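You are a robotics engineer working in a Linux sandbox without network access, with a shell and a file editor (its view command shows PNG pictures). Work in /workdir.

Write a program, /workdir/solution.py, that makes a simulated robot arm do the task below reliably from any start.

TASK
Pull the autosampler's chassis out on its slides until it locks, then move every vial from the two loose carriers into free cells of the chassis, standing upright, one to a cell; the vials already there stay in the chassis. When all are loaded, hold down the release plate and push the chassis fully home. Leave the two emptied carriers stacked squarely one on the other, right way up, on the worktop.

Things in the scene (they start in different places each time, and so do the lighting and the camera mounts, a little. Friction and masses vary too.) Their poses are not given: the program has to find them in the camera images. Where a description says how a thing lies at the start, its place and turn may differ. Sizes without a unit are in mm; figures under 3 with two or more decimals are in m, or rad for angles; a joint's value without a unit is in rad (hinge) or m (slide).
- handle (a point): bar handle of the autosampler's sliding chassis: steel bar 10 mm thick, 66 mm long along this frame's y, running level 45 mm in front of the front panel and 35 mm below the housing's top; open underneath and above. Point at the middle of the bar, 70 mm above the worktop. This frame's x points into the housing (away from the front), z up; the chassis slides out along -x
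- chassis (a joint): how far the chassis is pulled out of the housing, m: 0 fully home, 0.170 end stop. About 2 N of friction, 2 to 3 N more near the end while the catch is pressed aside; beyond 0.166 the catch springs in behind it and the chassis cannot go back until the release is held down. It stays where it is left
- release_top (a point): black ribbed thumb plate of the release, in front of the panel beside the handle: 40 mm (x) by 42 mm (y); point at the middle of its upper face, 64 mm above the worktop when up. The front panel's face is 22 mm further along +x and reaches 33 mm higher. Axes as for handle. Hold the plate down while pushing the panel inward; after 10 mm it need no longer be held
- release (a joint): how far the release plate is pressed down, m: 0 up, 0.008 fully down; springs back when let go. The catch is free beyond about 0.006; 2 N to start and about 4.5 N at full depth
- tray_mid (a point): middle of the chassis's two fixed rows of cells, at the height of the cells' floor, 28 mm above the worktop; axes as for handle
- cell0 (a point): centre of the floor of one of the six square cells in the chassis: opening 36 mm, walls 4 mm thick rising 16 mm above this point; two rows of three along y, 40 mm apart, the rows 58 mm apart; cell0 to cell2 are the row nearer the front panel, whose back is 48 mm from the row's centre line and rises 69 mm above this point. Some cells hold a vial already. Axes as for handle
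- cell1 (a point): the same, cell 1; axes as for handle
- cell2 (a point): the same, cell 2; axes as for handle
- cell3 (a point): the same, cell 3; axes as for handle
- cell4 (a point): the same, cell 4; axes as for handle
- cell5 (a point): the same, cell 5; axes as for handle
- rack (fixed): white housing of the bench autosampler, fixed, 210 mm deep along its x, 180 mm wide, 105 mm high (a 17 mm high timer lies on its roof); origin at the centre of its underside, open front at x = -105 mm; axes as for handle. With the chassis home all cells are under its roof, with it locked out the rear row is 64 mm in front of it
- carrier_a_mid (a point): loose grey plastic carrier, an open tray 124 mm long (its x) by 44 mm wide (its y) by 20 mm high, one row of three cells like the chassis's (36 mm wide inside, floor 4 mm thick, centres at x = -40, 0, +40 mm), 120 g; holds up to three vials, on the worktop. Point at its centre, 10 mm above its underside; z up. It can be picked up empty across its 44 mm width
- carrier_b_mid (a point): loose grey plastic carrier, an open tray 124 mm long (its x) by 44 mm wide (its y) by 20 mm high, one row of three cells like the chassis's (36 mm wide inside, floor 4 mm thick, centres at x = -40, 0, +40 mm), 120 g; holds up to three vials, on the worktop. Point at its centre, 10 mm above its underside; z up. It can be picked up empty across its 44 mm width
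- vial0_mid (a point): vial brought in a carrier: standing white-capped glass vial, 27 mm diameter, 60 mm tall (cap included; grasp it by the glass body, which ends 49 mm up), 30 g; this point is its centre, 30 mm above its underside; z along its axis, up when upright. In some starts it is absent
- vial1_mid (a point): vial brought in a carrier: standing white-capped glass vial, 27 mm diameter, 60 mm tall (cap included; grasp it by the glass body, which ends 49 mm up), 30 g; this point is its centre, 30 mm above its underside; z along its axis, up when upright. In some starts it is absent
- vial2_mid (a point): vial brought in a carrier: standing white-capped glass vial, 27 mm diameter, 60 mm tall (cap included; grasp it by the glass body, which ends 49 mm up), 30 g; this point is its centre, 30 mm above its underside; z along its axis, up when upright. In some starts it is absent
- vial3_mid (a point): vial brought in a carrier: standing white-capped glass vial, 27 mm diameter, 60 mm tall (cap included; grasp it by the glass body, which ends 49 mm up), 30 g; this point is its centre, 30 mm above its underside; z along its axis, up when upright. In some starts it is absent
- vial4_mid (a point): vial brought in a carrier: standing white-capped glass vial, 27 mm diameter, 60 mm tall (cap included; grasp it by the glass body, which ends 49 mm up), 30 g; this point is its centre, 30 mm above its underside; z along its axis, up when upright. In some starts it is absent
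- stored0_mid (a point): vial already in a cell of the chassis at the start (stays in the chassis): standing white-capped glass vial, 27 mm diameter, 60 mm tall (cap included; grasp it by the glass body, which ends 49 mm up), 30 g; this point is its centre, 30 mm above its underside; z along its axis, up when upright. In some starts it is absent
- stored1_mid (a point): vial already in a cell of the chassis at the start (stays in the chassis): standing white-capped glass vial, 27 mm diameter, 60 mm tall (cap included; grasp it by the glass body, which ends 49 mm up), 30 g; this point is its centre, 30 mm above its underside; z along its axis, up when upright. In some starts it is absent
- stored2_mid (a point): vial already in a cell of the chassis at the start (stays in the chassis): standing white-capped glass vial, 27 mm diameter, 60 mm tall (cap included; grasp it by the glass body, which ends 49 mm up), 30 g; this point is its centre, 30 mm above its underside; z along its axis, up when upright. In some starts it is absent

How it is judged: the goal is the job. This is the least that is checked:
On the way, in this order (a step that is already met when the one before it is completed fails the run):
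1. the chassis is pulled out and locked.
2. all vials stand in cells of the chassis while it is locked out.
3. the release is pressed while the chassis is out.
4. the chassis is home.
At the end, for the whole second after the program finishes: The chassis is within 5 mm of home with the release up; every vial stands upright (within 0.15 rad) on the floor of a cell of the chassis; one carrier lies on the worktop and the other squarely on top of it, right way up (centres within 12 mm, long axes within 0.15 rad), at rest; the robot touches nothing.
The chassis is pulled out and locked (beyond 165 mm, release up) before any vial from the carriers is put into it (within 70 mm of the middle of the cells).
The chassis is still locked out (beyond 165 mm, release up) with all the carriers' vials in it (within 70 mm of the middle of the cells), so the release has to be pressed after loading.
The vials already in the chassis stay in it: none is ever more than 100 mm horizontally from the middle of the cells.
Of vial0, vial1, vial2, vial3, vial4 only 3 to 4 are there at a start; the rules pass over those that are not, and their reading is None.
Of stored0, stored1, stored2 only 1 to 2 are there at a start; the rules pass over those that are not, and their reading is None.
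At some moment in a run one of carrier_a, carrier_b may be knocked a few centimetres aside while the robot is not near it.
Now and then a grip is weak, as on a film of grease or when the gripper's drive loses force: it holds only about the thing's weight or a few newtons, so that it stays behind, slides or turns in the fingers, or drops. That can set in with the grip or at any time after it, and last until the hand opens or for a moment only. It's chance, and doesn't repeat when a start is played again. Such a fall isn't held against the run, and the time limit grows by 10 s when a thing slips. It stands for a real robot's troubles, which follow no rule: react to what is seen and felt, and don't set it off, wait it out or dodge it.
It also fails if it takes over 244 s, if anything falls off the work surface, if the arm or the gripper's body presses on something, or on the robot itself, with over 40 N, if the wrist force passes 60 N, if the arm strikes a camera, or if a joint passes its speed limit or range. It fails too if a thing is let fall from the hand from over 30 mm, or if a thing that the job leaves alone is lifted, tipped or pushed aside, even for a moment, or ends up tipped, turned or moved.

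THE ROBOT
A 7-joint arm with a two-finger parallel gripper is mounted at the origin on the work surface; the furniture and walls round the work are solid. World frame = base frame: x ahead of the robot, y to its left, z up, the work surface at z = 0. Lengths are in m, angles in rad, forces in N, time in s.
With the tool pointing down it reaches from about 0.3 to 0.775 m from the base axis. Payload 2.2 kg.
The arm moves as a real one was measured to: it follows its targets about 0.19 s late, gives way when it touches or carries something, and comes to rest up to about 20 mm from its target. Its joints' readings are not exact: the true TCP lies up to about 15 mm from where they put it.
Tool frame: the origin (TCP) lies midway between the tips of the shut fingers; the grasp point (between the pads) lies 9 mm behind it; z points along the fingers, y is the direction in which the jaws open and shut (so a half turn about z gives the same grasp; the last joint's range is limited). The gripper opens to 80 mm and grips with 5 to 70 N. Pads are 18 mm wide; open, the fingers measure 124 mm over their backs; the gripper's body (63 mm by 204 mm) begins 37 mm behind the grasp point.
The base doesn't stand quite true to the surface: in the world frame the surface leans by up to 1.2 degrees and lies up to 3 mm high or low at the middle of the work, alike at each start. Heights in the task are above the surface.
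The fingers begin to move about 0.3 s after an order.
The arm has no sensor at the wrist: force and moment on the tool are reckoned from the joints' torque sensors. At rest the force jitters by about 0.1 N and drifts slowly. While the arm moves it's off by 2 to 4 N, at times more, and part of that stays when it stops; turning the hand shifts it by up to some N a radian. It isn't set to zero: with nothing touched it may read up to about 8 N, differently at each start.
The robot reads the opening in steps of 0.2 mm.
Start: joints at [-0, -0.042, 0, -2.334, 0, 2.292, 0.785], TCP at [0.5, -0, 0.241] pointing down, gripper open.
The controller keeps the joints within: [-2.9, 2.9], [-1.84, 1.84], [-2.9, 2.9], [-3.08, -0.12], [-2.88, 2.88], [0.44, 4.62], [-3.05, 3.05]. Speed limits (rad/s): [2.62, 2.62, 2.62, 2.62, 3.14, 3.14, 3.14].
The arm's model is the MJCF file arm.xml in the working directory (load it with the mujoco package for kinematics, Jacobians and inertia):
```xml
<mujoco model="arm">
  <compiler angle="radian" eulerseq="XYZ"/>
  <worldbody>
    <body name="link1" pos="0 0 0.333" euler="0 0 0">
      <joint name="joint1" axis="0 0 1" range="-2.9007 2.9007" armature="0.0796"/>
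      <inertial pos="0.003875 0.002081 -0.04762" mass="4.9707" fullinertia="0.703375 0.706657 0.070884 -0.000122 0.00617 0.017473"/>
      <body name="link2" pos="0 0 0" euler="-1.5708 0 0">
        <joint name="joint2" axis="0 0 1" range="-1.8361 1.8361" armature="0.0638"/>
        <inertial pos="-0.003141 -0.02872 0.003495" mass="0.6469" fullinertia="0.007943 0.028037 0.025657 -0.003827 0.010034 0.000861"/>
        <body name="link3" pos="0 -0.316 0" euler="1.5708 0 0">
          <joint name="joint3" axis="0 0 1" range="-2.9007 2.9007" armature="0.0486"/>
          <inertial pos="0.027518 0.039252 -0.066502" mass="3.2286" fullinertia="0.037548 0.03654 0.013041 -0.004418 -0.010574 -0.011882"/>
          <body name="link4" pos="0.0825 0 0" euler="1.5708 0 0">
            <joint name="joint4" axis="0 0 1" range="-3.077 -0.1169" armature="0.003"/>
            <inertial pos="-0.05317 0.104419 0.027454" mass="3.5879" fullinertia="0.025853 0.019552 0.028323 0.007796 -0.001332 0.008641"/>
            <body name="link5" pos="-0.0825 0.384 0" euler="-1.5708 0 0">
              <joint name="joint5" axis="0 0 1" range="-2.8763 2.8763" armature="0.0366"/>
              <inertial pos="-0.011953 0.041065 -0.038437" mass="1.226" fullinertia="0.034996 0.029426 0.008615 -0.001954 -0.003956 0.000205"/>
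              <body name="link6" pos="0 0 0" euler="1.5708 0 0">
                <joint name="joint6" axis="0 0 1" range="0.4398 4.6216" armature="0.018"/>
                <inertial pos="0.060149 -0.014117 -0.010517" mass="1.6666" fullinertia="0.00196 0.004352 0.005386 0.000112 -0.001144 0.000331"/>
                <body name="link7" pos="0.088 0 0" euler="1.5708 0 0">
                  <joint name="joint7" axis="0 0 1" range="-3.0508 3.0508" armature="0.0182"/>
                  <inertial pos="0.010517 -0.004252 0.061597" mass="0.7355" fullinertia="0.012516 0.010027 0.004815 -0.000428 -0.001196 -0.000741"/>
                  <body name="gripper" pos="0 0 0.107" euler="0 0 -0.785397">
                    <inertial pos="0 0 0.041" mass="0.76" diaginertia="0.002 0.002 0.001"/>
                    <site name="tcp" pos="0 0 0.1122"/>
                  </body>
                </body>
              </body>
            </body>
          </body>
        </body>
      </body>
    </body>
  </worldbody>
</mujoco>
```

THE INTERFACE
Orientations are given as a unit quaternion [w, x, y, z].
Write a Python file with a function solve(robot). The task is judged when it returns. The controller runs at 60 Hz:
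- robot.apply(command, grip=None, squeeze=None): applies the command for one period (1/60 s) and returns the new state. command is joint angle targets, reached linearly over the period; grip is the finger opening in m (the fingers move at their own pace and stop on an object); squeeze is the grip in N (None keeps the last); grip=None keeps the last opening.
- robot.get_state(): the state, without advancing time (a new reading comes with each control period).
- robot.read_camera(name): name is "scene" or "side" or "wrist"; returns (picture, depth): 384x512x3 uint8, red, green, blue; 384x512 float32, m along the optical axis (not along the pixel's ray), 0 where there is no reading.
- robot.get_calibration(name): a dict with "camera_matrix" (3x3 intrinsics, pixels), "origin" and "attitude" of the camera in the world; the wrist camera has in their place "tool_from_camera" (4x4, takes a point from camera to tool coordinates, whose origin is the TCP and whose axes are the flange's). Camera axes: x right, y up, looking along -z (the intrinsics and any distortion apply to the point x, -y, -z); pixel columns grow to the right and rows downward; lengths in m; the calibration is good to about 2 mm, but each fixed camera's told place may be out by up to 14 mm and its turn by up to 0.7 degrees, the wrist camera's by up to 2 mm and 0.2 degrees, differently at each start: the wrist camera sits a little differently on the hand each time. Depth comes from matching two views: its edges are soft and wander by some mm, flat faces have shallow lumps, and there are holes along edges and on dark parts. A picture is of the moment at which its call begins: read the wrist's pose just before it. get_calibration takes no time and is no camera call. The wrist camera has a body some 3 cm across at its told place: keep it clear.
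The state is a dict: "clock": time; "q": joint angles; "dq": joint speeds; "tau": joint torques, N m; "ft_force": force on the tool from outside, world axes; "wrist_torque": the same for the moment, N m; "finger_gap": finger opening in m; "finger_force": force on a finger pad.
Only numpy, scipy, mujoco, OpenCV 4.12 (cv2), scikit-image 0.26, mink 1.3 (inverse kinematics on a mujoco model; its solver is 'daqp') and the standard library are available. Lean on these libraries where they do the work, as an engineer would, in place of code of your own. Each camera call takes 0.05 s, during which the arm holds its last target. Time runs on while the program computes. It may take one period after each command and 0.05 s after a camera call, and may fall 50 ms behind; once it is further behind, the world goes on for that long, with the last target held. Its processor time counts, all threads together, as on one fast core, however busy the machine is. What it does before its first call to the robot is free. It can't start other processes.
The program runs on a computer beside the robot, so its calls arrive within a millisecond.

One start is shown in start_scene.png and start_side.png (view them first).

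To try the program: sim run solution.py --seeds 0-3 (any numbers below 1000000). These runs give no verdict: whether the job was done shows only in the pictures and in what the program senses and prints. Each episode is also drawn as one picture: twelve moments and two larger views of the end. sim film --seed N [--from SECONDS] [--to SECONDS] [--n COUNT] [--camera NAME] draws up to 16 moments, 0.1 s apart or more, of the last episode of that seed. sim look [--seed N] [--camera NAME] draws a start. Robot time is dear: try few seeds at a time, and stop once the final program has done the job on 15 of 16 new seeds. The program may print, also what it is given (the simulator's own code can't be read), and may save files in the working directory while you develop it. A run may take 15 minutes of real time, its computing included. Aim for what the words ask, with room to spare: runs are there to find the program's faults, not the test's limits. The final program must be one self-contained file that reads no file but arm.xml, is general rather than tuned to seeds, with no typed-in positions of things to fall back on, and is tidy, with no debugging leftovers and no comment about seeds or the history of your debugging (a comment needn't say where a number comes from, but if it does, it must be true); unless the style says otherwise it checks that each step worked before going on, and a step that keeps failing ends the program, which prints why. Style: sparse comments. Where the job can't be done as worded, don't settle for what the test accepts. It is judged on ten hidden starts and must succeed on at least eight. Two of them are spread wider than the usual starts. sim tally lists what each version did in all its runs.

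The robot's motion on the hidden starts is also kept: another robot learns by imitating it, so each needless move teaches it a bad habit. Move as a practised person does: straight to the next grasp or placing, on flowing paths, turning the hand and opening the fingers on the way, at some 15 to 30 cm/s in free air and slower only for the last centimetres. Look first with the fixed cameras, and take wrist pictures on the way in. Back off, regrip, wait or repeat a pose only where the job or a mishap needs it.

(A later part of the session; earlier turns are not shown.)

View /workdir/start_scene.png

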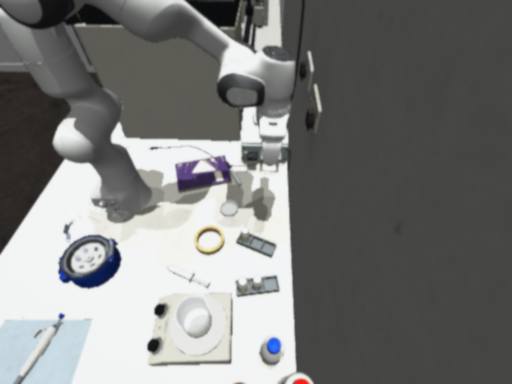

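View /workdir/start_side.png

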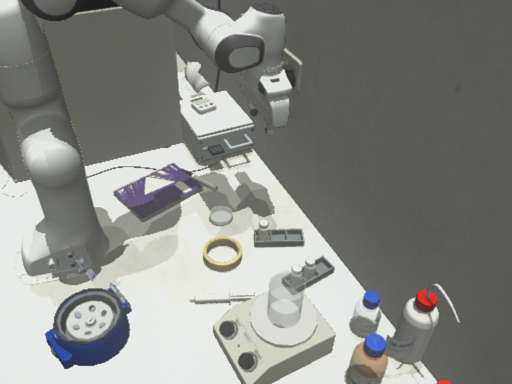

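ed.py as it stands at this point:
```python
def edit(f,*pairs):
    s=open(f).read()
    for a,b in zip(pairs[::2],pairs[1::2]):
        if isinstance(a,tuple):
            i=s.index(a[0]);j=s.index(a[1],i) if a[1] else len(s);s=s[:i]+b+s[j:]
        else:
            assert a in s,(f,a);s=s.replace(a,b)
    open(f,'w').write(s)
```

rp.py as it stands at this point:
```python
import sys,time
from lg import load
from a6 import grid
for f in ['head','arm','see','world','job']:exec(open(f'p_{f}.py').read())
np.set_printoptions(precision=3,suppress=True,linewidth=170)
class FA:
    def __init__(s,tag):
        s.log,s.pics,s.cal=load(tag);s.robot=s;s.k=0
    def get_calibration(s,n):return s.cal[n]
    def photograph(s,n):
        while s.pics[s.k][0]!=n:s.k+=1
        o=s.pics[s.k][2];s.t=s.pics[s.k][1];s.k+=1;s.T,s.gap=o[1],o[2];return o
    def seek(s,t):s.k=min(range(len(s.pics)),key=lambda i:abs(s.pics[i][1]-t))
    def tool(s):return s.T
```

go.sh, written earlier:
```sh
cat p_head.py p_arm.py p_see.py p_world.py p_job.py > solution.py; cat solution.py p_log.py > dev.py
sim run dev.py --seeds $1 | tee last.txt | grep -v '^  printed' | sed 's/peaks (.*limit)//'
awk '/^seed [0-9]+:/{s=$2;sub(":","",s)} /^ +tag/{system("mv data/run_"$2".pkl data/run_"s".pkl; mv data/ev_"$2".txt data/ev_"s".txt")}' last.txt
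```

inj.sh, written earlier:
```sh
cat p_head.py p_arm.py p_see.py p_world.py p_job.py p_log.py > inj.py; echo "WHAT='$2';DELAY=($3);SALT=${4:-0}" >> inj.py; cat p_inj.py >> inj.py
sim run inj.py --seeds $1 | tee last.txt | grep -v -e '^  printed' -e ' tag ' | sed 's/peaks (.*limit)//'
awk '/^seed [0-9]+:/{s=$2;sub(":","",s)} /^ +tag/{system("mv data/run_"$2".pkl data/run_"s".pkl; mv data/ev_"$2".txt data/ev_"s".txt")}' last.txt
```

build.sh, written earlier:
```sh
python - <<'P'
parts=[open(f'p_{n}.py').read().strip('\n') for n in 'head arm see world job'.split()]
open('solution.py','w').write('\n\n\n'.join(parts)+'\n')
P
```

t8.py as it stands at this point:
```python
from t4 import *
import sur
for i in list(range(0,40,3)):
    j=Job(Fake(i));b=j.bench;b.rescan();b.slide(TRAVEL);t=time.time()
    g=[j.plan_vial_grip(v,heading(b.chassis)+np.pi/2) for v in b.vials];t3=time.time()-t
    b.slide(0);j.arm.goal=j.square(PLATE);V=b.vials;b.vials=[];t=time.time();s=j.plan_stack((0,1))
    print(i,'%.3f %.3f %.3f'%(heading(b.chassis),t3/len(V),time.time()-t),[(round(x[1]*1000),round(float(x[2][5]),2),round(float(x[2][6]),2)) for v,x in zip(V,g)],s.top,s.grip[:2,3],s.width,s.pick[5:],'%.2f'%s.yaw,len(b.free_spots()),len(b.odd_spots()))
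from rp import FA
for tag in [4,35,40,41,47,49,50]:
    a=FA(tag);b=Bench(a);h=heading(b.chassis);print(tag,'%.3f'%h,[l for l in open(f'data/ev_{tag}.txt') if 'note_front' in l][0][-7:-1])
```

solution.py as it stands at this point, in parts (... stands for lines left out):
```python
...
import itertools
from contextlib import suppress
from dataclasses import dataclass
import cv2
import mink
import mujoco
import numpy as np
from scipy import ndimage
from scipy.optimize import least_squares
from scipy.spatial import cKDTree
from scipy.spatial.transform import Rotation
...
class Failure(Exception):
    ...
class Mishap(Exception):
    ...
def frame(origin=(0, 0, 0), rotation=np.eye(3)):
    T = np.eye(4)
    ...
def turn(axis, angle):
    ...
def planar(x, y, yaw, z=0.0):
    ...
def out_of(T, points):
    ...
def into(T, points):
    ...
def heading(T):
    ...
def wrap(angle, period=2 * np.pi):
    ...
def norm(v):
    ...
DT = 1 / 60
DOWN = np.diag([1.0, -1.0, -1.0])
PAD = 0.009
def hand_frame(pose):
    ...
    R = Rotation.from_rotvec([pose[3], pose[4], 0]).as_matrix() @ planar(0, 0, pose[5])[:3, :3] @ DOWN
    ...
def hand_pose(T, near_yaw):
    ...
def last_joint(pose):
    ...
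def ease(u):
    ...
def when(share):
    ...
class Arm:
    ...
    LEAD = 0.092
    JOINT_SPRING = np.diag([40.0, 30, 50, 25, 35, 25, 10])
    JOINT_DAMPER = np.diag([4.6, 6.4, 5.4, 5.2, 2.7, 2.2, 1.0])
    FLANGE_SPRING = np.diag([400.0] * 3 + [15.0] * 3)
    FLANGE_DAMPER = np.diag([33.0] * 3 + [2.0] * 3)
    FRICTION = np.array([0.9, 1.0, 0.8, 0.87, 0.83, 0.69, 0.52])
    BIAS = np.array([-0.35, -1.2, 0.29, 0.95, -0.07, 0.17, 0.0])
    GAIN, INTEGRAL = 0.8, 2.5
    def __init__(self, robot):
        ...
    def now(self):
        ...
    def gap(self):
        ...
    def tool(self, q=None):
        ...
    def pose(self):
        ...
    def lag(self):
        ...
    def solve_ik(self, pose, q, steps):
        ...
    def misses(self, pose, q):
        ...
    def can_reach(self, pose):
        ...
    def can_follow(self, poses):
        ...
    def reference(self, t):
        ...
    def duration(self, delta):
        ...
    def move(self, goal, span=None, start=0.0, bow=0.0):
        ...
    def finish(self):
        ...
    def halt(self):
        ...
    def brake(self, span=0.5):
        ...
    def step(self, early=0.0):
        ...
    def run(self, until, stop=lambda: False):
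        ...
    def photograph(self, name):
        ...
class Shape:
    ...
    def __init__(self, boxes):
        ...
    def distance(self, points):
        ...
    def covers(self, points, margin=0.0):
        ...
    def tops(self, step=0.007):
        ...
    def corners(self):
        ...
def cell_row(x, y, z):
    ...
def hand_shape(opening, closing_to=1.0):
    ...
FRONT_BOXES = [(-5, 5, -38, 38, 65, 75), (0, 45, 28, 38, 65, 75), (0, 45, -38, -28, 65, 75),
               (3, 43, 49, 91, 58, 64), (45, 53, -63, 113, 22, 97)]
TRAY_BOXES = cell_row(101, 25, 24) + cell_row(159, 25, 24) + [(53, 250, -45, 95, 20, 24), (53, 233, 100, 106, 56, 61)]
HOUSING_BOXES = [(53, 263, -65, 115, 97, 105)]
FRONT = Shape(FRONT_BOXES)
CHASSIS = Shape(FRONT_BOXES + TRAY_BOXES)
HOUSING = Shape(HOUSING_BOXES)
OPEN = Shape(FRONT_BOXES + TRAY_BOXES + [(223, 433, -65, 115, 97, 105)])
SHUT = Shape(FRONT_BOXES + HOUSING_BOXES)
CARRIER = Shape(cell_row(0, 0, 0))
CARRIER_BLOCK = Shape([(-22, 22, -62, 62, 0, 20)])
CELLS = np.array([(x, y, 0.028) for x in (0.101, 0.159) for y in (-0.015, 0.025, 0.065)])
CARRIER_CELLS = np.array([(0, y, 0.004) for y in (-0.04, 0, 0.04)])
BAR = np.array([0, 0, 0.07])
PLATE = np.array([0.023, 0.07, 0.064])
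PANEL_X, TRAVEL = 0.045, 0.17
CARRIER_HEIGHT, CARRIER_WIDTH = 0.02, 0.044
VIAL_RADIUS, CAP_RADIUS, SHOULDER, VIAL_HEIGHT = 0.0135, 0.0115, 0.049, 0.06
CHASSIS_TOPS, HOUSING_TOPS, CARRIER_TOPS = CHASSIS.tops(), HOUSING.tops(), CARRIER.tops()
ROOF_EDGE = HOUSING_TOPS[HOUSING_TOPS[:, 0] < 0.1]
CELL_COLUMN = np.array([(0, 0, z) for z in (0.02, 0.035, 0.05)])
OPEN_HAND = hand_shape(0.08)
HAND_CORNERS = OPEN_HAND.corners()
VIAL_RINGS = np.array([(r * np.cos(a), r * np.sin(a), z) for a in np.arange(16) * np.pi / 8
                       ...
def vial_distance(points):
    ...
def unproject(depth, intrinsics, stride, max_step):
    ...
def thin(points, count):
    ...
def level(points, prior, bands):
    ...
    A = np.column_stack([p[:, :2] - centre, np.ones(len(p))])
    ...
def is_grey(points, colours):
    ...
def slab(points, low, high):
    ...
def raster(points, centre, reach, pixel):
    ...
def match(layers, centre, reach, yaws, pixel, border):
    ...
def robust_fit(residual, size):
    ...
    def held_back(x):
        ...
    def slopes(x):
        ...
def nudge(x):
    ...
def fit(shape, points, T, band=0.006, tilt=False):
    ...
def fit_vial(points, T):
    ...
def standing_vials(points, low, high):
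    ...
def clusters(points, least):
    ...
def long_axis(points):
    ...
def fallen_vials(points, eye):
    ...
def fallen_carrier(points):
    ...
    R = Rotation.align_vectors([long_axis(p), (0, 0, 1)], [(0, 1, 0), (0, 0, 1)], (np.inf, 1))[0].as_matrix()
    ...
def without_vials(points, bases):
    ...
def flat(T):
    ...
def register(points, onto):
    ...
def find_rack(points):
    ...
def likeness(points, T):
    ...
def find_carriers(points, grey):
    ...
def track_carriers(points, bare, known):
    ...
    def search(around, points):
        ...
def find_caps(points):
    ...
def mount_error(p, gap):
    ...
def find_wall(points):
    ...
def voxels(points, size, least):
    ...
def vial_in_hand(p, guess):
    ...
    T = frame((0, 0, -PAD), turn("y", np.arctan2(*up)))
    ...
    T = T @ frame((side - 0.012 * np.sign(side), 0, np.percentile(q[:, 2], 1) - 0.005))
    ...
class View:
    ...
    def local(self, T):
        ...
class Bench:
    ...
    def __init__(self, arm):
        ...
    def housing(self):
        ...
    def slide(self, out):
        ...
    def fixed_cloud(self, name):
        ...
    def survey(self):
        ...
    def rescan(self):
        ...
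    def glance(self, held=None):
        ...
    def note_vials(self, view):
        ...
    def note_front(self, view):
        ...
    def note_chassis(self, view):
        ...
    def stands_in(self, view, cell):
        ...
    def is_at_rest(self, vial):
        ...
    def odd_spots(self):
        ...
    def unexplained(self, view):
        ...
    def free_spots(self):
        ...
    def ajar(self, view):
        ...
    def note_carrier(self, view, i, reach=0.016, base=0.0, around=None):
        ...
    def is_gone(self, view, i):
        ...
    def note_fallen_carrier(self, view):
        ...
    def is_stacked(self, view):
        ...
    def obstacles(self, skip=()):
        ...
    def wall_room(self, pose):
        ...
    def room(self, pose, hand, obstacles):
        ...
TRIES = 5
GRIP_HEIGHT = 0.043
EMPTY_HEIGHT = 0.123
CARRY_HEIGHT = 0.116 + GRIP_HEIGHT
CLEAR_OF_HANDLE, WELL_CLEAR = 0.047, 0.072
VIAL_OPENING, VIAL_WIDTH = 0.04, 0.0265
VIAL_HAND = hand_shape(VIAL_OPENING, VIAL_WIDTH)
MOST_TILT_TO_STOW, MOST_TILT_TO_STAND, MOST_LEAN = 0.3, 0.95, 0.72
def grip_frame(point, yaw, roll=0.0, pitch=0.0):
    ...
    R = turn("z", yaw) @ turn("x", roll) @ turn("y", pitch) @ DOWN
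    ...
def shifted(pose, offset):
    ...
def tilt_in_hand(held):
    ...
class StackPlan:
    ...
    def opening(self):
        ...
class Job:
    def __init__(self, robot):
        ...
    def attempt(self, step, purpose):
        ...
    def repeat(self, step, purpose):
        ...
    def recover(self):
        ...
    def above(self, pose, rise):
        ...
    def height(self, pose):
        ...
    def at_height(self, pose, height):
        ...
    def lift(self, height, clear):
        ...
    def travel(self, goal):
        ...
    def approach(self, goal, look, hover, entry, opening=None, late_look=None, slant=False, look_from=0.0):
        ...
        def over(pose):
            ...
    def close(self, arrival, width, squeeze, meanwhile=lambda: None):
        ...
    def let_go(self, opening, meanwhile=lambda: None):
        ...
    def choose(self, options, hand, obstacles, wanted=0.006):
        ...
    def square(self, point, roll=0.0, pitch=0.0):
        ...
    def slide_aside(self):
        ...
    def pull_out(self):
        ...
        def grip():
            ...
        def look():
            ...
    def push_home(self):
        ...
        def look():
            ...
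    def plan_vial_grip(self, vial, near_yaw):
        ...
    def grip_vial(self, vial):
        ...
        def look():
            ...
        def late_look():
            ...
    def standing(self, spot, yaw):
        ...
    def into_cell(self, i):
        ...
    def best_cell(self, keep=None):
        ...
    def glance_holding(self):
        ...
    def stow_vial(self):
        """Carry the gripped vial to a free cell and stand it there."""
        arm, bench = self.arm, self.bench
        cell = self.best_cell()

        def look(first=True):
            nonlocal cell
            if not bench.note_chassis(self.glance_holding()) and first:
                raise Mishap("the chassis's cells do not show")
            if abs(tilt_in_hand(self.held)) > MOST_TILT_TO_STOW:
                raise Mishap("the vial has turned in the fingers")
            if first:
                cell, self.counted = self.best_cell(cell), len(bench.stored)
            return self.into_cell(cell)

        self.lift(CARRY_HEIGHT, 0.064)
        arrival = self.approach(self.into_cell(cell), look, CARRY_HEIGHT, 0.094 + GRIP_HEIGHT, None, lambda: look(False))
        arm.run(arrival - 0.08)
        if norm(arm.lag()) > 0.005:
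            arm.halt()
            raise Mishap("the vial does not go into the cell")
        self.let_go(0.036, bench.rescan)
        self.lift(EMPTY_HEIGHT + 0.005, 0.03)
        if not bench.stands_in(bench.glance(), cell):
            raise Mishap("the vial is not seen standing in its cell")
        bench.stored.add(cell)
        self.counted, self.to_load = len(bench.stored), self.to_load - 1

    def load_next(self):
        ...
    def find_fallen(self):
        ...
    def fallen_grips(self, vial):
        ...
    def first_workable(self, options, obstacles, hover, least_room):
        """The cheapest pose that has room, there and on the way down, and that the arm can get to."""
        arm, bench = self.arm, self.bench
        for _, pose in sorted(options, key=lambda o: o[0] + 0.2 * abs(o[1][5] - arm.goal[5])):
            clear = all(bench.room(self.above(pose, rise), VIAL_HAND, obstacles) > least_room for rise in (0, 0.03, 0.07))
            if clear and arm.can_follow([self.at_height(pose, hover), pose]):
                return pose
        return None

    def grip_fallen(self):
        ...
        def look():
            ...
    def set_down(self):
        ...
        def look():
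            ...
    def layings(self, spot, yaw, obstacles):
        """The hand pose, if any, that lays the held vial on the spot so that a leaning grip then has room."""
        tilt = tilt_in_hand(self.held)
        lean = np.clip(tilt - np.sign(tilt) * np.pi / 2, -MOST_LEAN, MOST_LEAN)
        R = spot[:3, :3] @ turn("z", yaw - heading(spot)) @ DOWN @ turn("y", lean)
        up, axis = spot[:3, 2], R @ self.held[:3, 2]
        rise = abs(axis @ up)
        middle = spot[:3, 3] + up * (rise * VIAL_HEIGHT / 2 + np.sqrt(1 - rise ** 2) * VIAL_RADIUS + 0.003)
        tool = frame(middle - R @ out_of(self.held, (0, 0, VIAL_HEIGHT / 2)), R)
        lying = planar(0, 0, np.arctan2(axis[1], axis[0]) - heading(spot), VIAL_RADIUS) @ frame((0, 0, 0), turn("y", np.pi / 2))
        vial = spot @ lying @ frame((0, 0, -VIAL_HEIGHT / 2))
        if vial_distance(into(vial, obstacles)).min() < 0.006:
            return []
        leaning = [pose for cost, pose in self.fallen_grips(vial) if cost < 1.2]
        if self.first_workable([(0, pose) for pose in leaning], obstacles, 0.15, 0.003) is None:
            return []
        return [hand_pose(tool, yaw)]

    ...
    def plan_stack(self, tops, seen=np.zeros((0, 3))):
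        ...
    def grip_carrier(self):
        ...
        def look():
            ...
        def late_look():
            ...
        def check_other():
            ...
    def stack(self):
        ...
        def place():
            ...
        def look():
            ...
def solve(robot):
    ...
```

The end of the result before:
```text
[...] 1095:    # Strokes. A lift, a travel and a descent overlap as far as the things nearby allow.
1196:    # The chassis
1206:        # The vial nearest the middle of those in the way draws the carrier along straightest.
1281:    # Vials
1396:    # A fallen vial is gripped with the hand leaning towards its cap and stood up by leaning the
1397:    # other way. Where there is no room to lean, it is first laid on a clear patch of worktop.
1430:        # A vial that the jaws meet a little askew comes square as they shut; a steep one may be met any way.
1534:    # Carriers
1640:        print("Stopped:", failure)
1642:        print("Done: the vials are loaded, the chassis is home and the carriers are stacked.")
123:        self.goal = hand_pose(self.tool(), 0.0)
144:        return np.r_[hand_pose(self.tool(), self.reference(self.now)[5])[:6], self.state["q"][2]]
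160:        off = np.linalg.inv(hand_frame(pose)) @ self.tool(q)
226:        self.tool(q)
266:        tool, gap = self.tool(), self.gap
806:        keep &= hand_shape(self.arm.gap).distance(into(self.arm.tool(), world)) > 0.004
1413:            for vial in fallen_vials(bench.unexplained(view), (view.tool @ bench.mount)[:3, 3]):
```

```bash
cd /workdir && python - <<'E'
from ed import edit
edit('p_job.py',
'''        arrival = self.approach(self.into_cell(cell), look, CARRY_HEIGHT, 0.094 + GRIP_HEIGHT, None, lambda: look(False))
''','''        entry = 0.094 + GRIP_HEIGHT
        arrival = self.approach(self.into_cell(cell), look, CARRY_HEIGHT, entry, late_look=lambda: look(False))
''',
'''            clear = all(bench.room(self.above(pose, rise), VIAL_HAND, obstacles) > least_room for rise in (0, 0.03, 0.07))
            if clear and arm''','''            rooms = (bench.room(self.above(pose, rise), VIAL_HAND, obstacles) for rise in (0, 0.03, 0.07))
            if all(room > least_room for room in rooms) and arm''',
'''        lying = planar(0, 0, np.arctan2(axis[1], axis[0]) - heading(spot), VIAL_RADIUS) @ frame((0, 0, 0), turn("y", np.pi / 2))
        vial = spot @ lying @ frame((0, 0, -VIAL_HEIGHT / 2))
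''','''        lying = spot @ planar(0, 0, np.arctan2(axis[1], axis[0]) - heading(spot), VIAL_RADIUS)
        vial = lying @ frame((-VIAL_HEIGHT / 2, 0, 0), turn("y", np.pi / 2))
''')
E
bash build.sh; awk 'length>120' solution.py; sim run solution.py --seeds 100-103 | sed 's/peaks (.*limit)//'
```

```text
seed 100: ran (41.24 s, 0.76 s of it while the program computed)
  : {'wrist_N': 17.48, 'joint_speed': 0.62}
  printed:
    Done: the vials are loaded, the chassis is home and the carriers are stacked.
seed 101: ran (35.79 s, 0.78 s of it while the program computed)
  : {'wrist_N': 13.35, 'joint_speed': 0.63}
  printed:
    Done: the vials are loaded, the chassis is home and the carriers are stacked.
seed 102: ran (42.92 s, 0.72 s of it while the program computed)
  : {'wrist_N': 14.32, 'joint_speed': 0.62}
  printed:
    Done: the vials are loaded, the chassis is home and the carriers are stacked.
seed 103: ran (45.63 s, 0.88 s of it while the program computed)
  : {'wrist_N': 13.02, 'joint_speed': 0.66}
  printed:
    Done: the vials are loaded, the chassis is home and the carriers are stacked.
seed 100 drawn, picture: /workdir/pics/film_100_100.png
seed 101 drawn, picture: /workdir/pics/film_100_101.png
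seed 102 drawn, picture: /workdir/pics/film_100_102.png
seed 103 drawn, picture: /workdir/pics/film_100_103.png
4 run
```

View /workdir/pics/film_100_100.png

```bash
cd /workdir && sim film --seed 100 --from 28 --to 37 --n 12 --camera wrist
```

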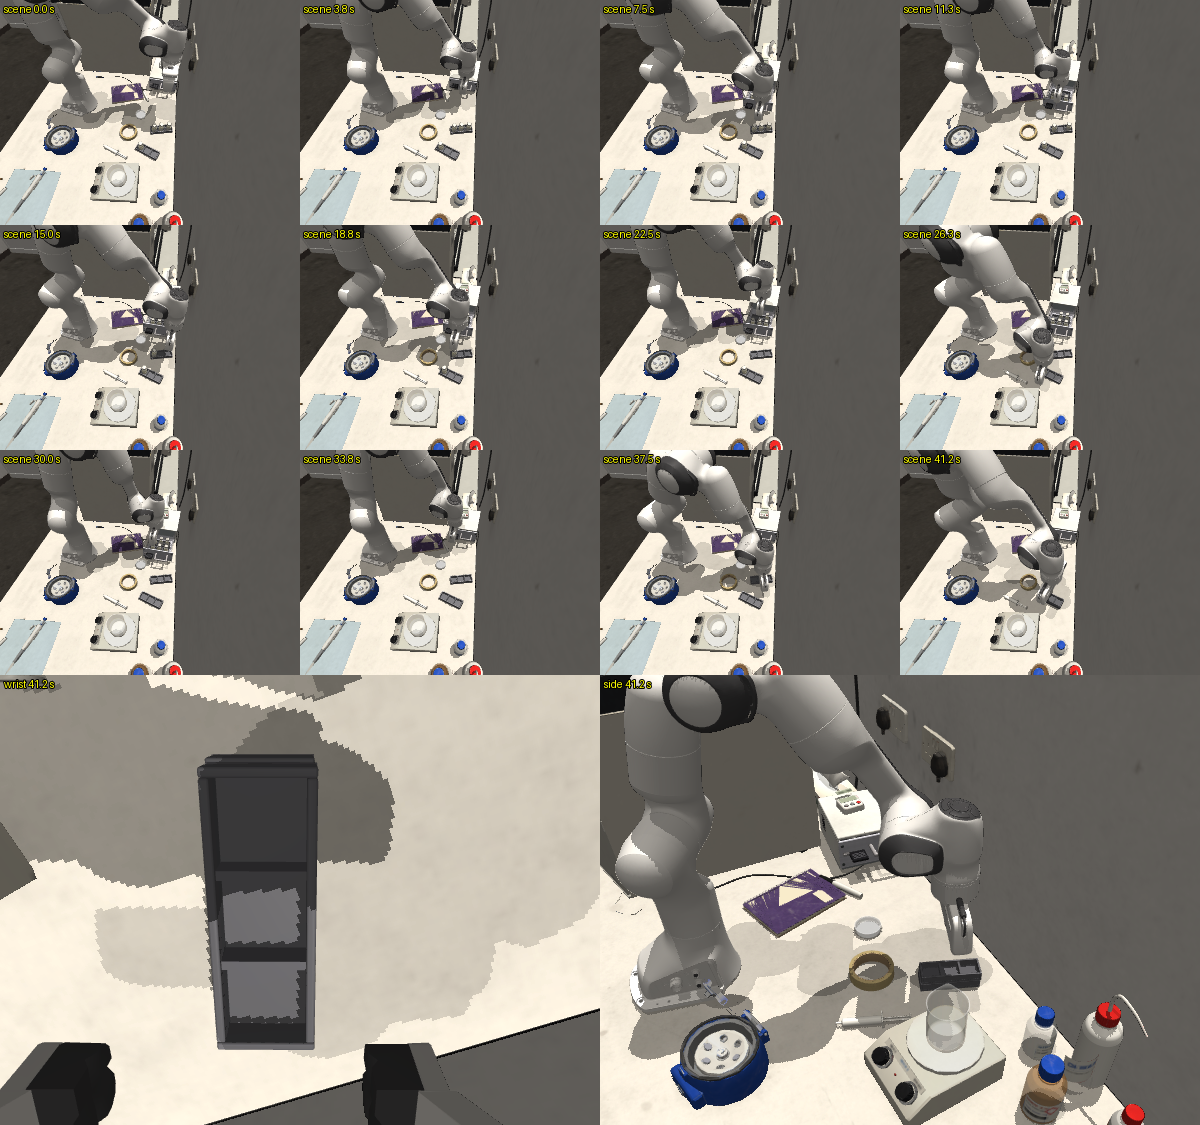

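```text
picture: /workdir/pics/part_3_100.png
```

View /workdir/pics/part_3_100.png

```bash
cd /workdir && sim run solution.py --seeds 104-109 | sed 's/peaks (.*limit)//'
```

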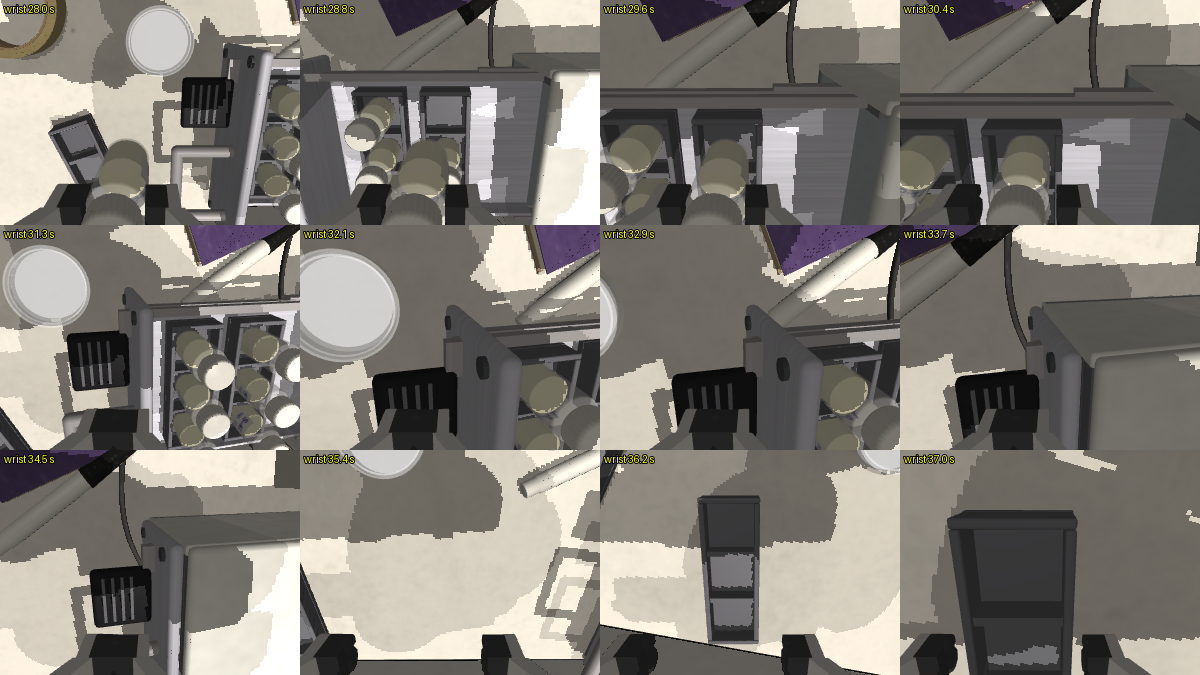

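```text
seed 104: ran (39.2 s, 1.13 s of it while the program computed)
  : {'wrist_N': 18.22, 'joint_speed': 0.62}
  printed:
    31.4 s, trying to stack the carriers: the fingers shut to 8 mm, not 44 mm
    Done: the vials are loaded, the chassis is home and the carriers are stacked.
seed 105: ran (44.71 s, 1.38 s of it while the program computed)
  : {'wrist_N': 15.18, 'joint_speed': 0.61}
  printed:
    37.1 s, trying to load the vials: no vial shows where one was expected
    38.5 s, trying to load the vials: no vial shows where one was expected
    39.8 s, trying to load the vials: no vial shows where one was expected
    41.1 s, trying to load the vials: no vial shows where one was expected
    42.4 s, trying to load the vials: no vial shows where one was expected
    Stopped: could not load the vials in 5 tries
seed 106: ran (47.55 s, 1.25 s of it while the program computed)
  : {'wrist_N': 12.44, 'joint_speed': 0.66}
  printed:
    40.7 s, trying to stack the carriers: the thing slipped out of the fingers
    Done: the vials are loaded, the chassis is home and the carriers are stacked.
seed 107: ran (42.36 s, 0.99 s of it while the program computed)
  : {'wrist_N': 12.62, 'joint_speed': 0.63}
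  printed:
    Done: the vials are loaded, the chassis is home and the carriers are stacked.
seed 108: ran (40.5 s, 0.78 s of it while the program computed)
  : {'wrist_N': 13.44, 'joint_speed': 0.65}
  printed:
    Done: the vials are loaded, the chassis is home and the carriers are stacked.
seed 109: ran (38.22 s, 0.95 s of it while the program computed)
  : {'wrist_N': 16.43, 'joint_speed': 0.61}
  printed:
    Done: the vials are loaded, the chassis is home and the carriers are stacked.
seed 104 drawn, picture: /workdir/pics/film_106_104.png
seed 105 drawn, picture: /workdir/pics/film_106_105.png
seed 106 drawn, picture: /workdir/pics/film_106_106.png
seed 107 drawn, picture: /workdir/pics/film_106_107.png
seed 108 drawn, picture: /workdir/pics/film_106_108.png
seed 109 drawn, picture: /workdir/pics/film_106_109.png
6 run
```

View /workdir/pics/film_106_105.png

```bash
cd /workdir && sim film --seed 104 --from 27.5 --to 34 --n 16 --camera wrist; sim film --seed 106 --from 38 --to 44 --n 16 --camera wrist
```

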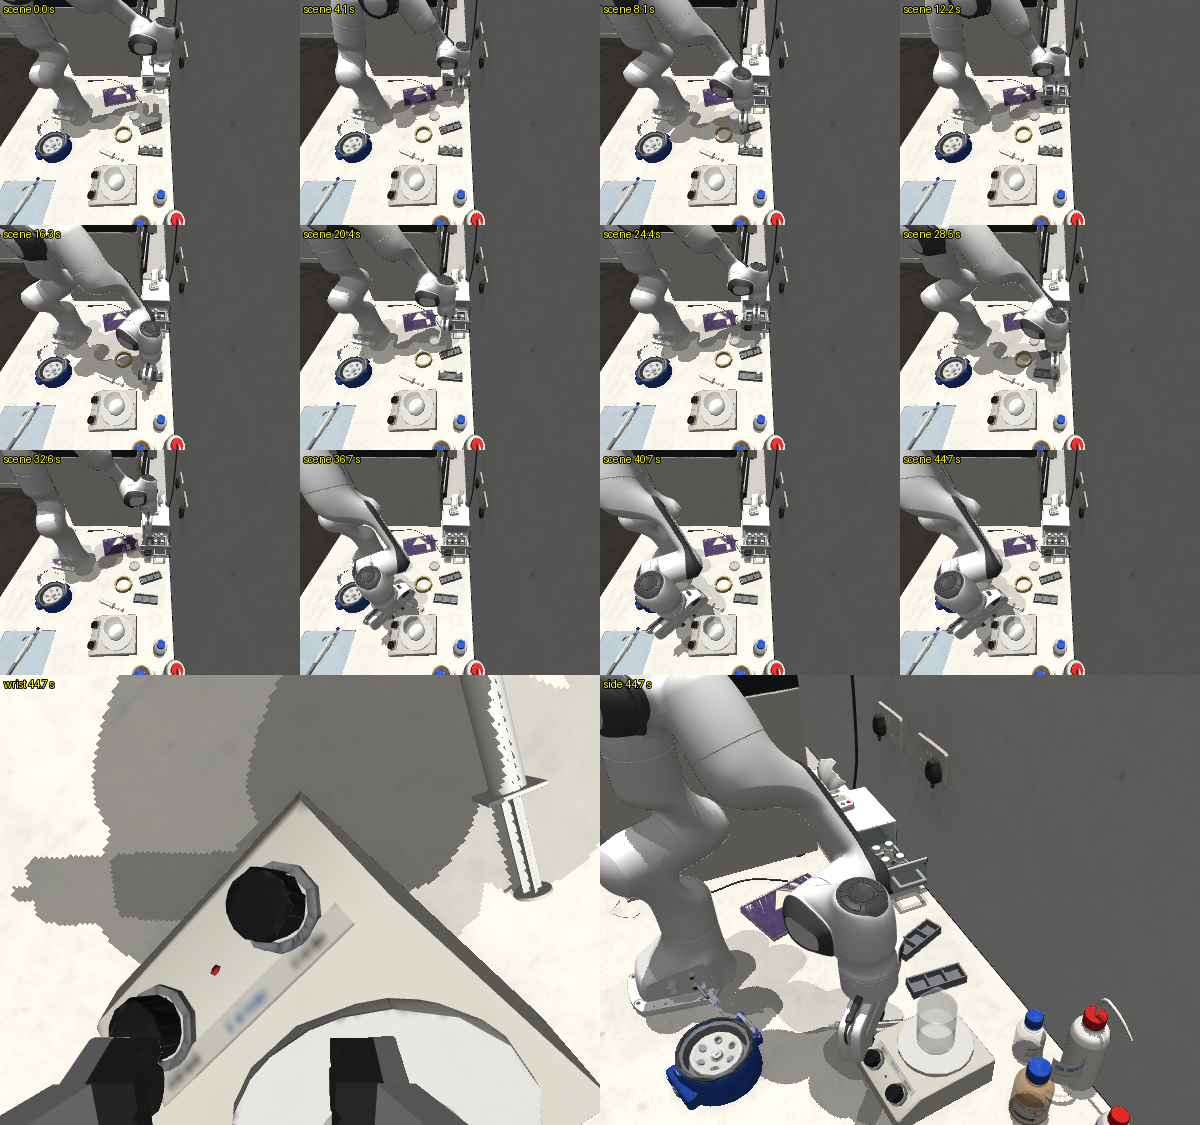

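```text
picture: /workdir/pics/part_4_104.png
picture: /workdir/pics/part_5_106.png
```

View /workdir/pics/part_4_104.png

View /workdir/pics/part_5_106.png

```bash
cd /workdir && sed -i '1s/.*/bash build.sh; cat solution.py p_log.py > dev.py/' go.sh && sed -i '1s/^cat p_head.py p_arm.py p_see.py p_world.py p_job.py/bash build.sh; cat solution.py/' inj.sh && bash go.sh 104,105 && grep 'survey\|rescan' data/ev_105.txt | cut -c1-260; awk '$1>26' data/ev_104.txt | cut -c1-200
```

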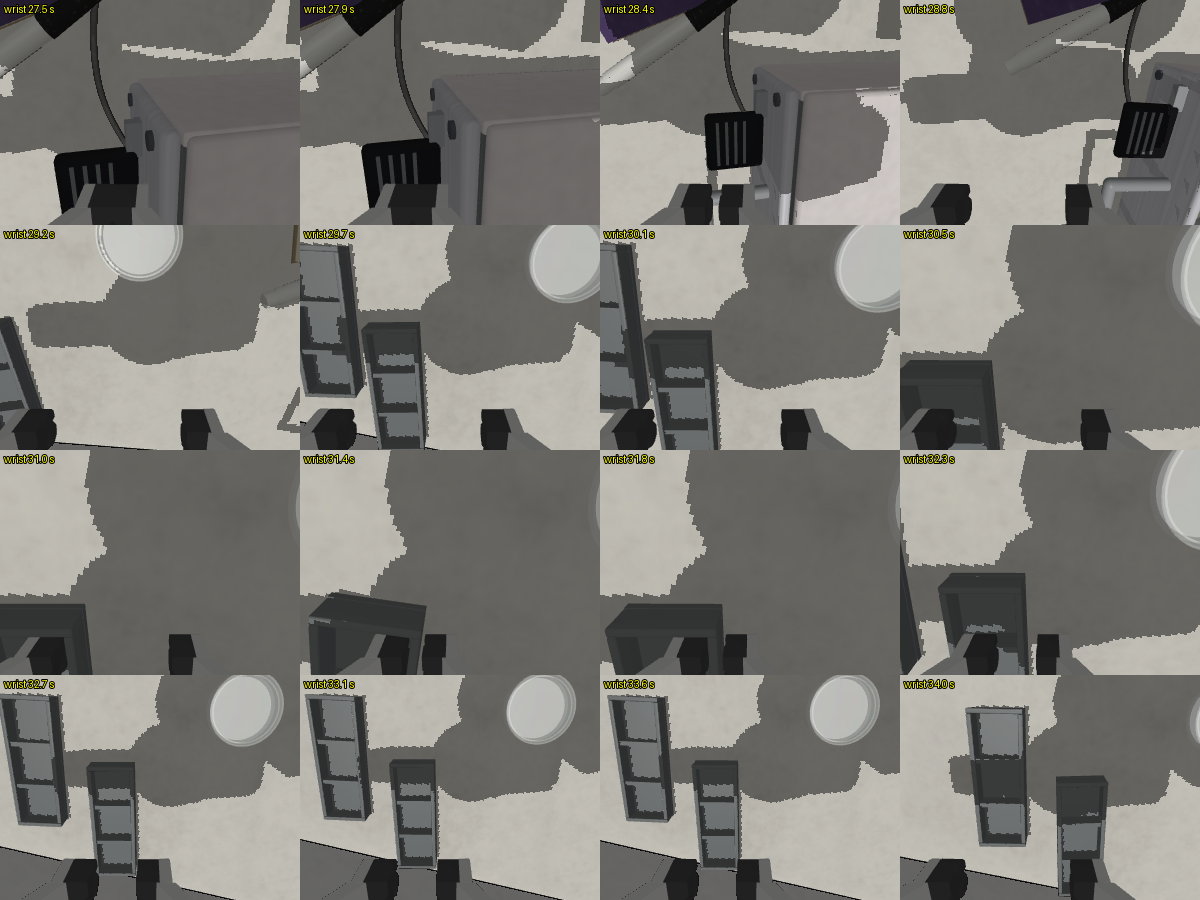

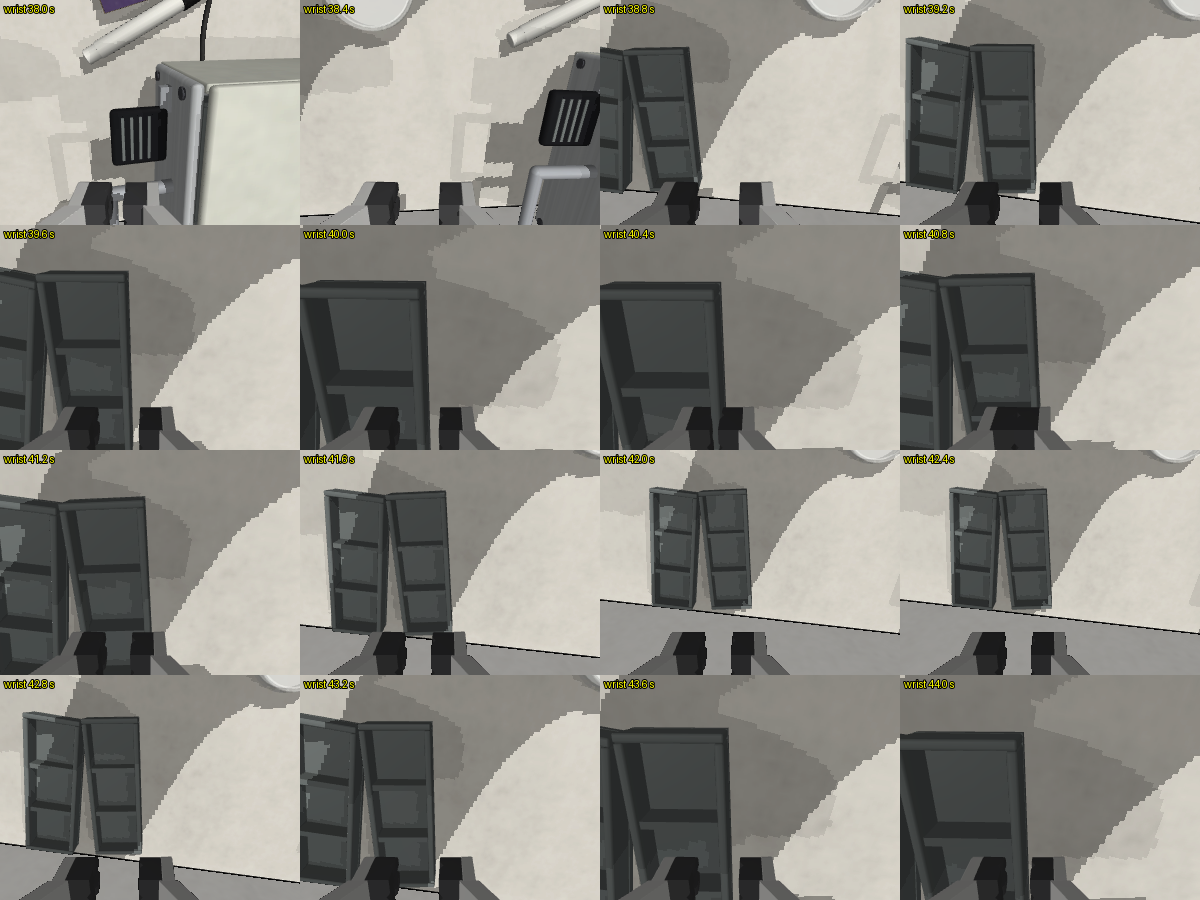

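```text
seed 104: ran (39.23 s, 1.08 s of it while the program computed)
  : {'wrist_N': 18.22, 'joint_speed': 0.62}
    tag 057679
    31.5 s, trying to stack the carriers: the fingers shut to 9 mm, not 44 mm
     37.85 is_stacked        0ms !!! True[-0.2, -0.4, -21.2] -0.003
    Done: the vials are loaded, the chassis is home and the carriers are stacked.
seed 105: ran (52.08 s, 0.97 s of it while the program computed)
  : {'wrist_N': 15.91, 'joint_speed': 0.61}
    tag 831531
    37.2 s, trying to load the vials: no vial shows where one was expected
    38.5 s, trying to load the vials: no vial shows where one was expected
     50.69 is_stacked        4ms !!! True[-0.6, -1.5, 19.9] 0.013
    Done: the vials are loaded, the chassis is home and the carriers are stacked.
seed 104 drawn, picture: /workdir/pics/film_108_104.png
seed 105 drawn, picture: /workdir/pics/film_108_105.png
2 run
  0.00 survey          440ms carriers [473.9, -275.9, 9.5] 1.500 [470.0, -136.0, 6.7] 2.000 vials [431.9, -146.9] [513.2, -278.1] [471.4, -275.2] [431.0, -275.6] rack [515.4, 155.6, 2.6] 1.535 wall [639.6, -1.3, 9.8][ 0.9994 -0.0017  0.0337]
  6.58 rescan           81ms carriers [473.9, -275.9, 9.5] 1.500 [470.0, -136.0, 6.7] 2.000 vials [431.0, -275.6] [513.2, -278.1] [471.4, -275.2] [431.9, -146.9]
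 12.18 rescan           67ms carriers [473.9, -275.9, 9.5] 1.500 [465.0, -128.0, 6.5] 1.981 vials [471.4, -275.2] [431.0, -275.6] [513.2, -278.1] [226.0, -419.5]
 19.03 rescan           68ms carriers [466.4, -272.8, 8.6] 1.543 [465.0, -128.0, 6.5] 1.981 vials [425.0, -272.8] [506.5, -272.6] [226.0, -419.5]
 26.23 rescan           66ms carriers [450.3, -259.2, 8.4] 1.448 [465.0, -128.0, 6.5] 1.981 vials [483.7, -265.9] [226.0, -419.5]
 33.58 rescan           67ms carriers [442.4, -262.2, 7.7] 1.516 [465.0, -128.0, 6.5] 1.981 vials [226.0, -419.5]
 37.98 rescan           66ms carriers [442.4, -262.2, 7.7] 1.516 [465.0, -128.0, 6.5] 1.981 vials [226.0, -419.5]
 39.31 rescan           64ms carriers [442.4, -262.2, 7.7] 1.516 [465.0, -128.0, 6.5] 1.981 vials 
 47.89 rescan           50ms carriers [442.4, -262.2, 7.7] 1.516 [464.9, -128.9, 5.7] 1.980 vials [223.1, -415.7]
 28.02 glance           12ms 
 28.09 plan_stack       20ms (1, array([0.   , 0.   , 0.005]), 0.044, array([ 0.4593, -0.1321,  0.0205, -0.0224, -0.0291,  3.4323,  0.1417]))
 29.57 glance            8ms 
 29.64 note_carrier     24ms True1[477.1, -117.1, 6.7] 1.870
 29.64 note_carrier     16ms True0[467.1, -217.8, 8.5] 1.820
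 29.64 plan_stack       12ms (1, array([ 0.   , -0.02 ,  0.005]), 0.044, array([ 0.4958, -0.1109,  0.0211, -0.0232, -0.0307,  3.4416,  0.0338]))
 30.26 glance           12ms 
 30.32 note_carrier     20ms True1[485.2, -115.3, 6.6] 1.866
 30.86 rescan           49ms carriers [467.1, -217.8, 8.5] 1.820 [485.2, -115.3, 6.6] 1.866 vials 
 32.92 rescan           42ms carriers [467.1, -217.8, 8.5] 1.820 [485.2, -115.3, 6.6] 1.866 vials 
 31.48 recover         192ms 
 33.06 glance            9ms 
 33.12 note_fallen_carrier  212ms TrueNone[467.1, -217.8, 8.5] 1.820[-0.0307  0.0232  0.9993] [505.8, -132.3, 7.8] -1.281[-0.0236  0.0276  0.9993]
 33.12 plan_stack       12ms (0, array([0.   , 0.   , 0.005]), 0.044, array([ 0.4667, -0.2175,  0.0225, -0.0232, -0.0307,  3.3912,  0.3846]))
 34.02 glance            9ms 
 34.08 note_carrier     12ms True0[464.9, -219.8, 7.9] 1.815
 34.08 note_carrier     12ms True1[502.7, -131.7, 6.7] -1.282
 34.08 plan_stack       12ms (0, array([0.   , 0.   , 0.005]), 0.044, array([ 0.4645, -0.2195,  0.0219, -0.0253, -0.0277,  3.3865,  0.3724]))
 34.65 glance            7ms 
 34.72 note_carrier     20ms True0[462.6, -219.0, 6.8] 1.820
 35.25 rescan           45ms carriers [462.6, -219.0, 6.8] 1.820 [502.7, -131.7, 6.7] -1.282 vials 
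 34.72 close           114ms None gap 0.0438 f 35.0 lag [0.1, 0.5, 0.8]
 36.10 glance           17ms 
 36.17 note_carrier     16ms True1[501.0, -130.6, 5.9] -1.280
 37.78 glance           10ms 
 37.85 note_carrier     24ms True0[500.8, -130.2, 27.2] -1.277
 37.85 is_stacked        0ms !!! True[-0.2, -0.4, -21.2] -0.003
```

```bash
cd /workdir && cat > t59.py <<'E'
from rp import *
import re
for tag in [104,105,21,27,40,41,42,44,49,50,59,62]:
    fa=FA(tag);b=Bench(fa);out=[]
    L=open(f'data/ev_{tag}.txt').read().split('\n')
    ev={}
    for l in L:
        m=re.match(r'\s*([\d.]+) note_carrier\s+\d+ms True\d\[(.*?)\] (-?[\d.]+?\.\d{3})',l)
        if m:ev.setdefault(float(m[1]),[]).append((eval(m[2]),float(m[3])))
    for i,(n,t,o) in enumerate(fa.pics):
        if n!='wrist' or t<1:continue
        fa.k=i;v=b.glance()
        for te,xs in ev.items():
            if abs(te-t)<.03:
                for (x,y,z),h in xs:
                    if z>20:continue
                    p=into(v.local(planar(x/1e3,y/1e3,h,z/1e3)),v.points);H=p[CARRIER.covers(p,-.004),2];H=H[H<.024]
                    out.append('%.1f:%d/%d'%(t,np.sum(H<.0015),len(H)))
    print(tag,*out)
E
python t59.py
```

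```text
104 8.2:0/2965 13.6:1/2973 19.5:0/1750 29.6:3454/3715 29.6:0/1482 30.3:5473/5948 34.1:0/3842 34.1:0/2681 34.7:0/5752 36.2:0/2502
105 8.5:0/1492 15.0:0/1035 21.8:0/1517 29.3:0/4019 46.7:0/3989 47.4:0/5651 49.0:1085/3769
21 8.5:0/2284 14.7:0/3903 21.6:0/2726 29.0:0/2507 40.0:0/3529 40.0:1512/4879 40.7:0/5133 42.2:3049/9599 44.2:0/2788 44.2:0/1909 44.9:0/5350
27 3.9:2/2700 7.1:0/1557 15.6:0/2136 21.1:1/4300 26.6:1/1523 32.7:0/3982 42.3:8/3604 42.3:61/3633 42.9:1172/5369
40 8.5:0/512 14.6:0/2333 20.9:0/4019 28.0:1/4035 39.2:0/4198 39.9:1/6448 41.5:114/1709
41 8.4:0/2906 14.6:0/2840 21.5:0/2538 31.9:0/4169 32.5:0/5845 34.3:47/2283
42 8.3:0/2845 13.7:0/1572 19.9:0/1723 30.4:0/4461 31.0:0/6618 32.9:3/1058
44 3.9:0/1635 12.9:0/2388 18.8:0/1486 24.9:0/1619 31.8:0/1644 42.4:0/4425 42.4:0/90 43.0:0/5800 44.8:0/2701 47.3:0/2979 47.3:1/3192 48.0:0/5233
49 8.3:0/2811 13.8:0/1802 20.1:0/1532 27.8:0/2531 38.2:0/3252 38.9:0/5094 42.4:0/2486 43.1:0/5252 45.0:640/10591
50 8.9:0/1743 15.6:0/1587 23.2:0/1674 30.8:0/2988 41.5:0/4029 42.1:0/5825 43.6:2/1758
59 8.8:0/1433 14.1:0/1665 21.0:0/1562 28.3:0/3902 35.3:0/2214 35.3:1/1368 49.7:0/1903 49.7:0/871 62.6:0/1690 72.8:0/4000 72.8:0/402 73.5:0/5654 75.1:0/1061
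62 8.1:0/4200 14.1:0/2827 20.9:0/1397 24.9:2/2146 24.9:0/26 41.0:0/2430 41.0:1475/1523 54.7:0/3657 65.2:0/3990 65.2:0/1245 65.9:0/5588 67.6:3/4611
```

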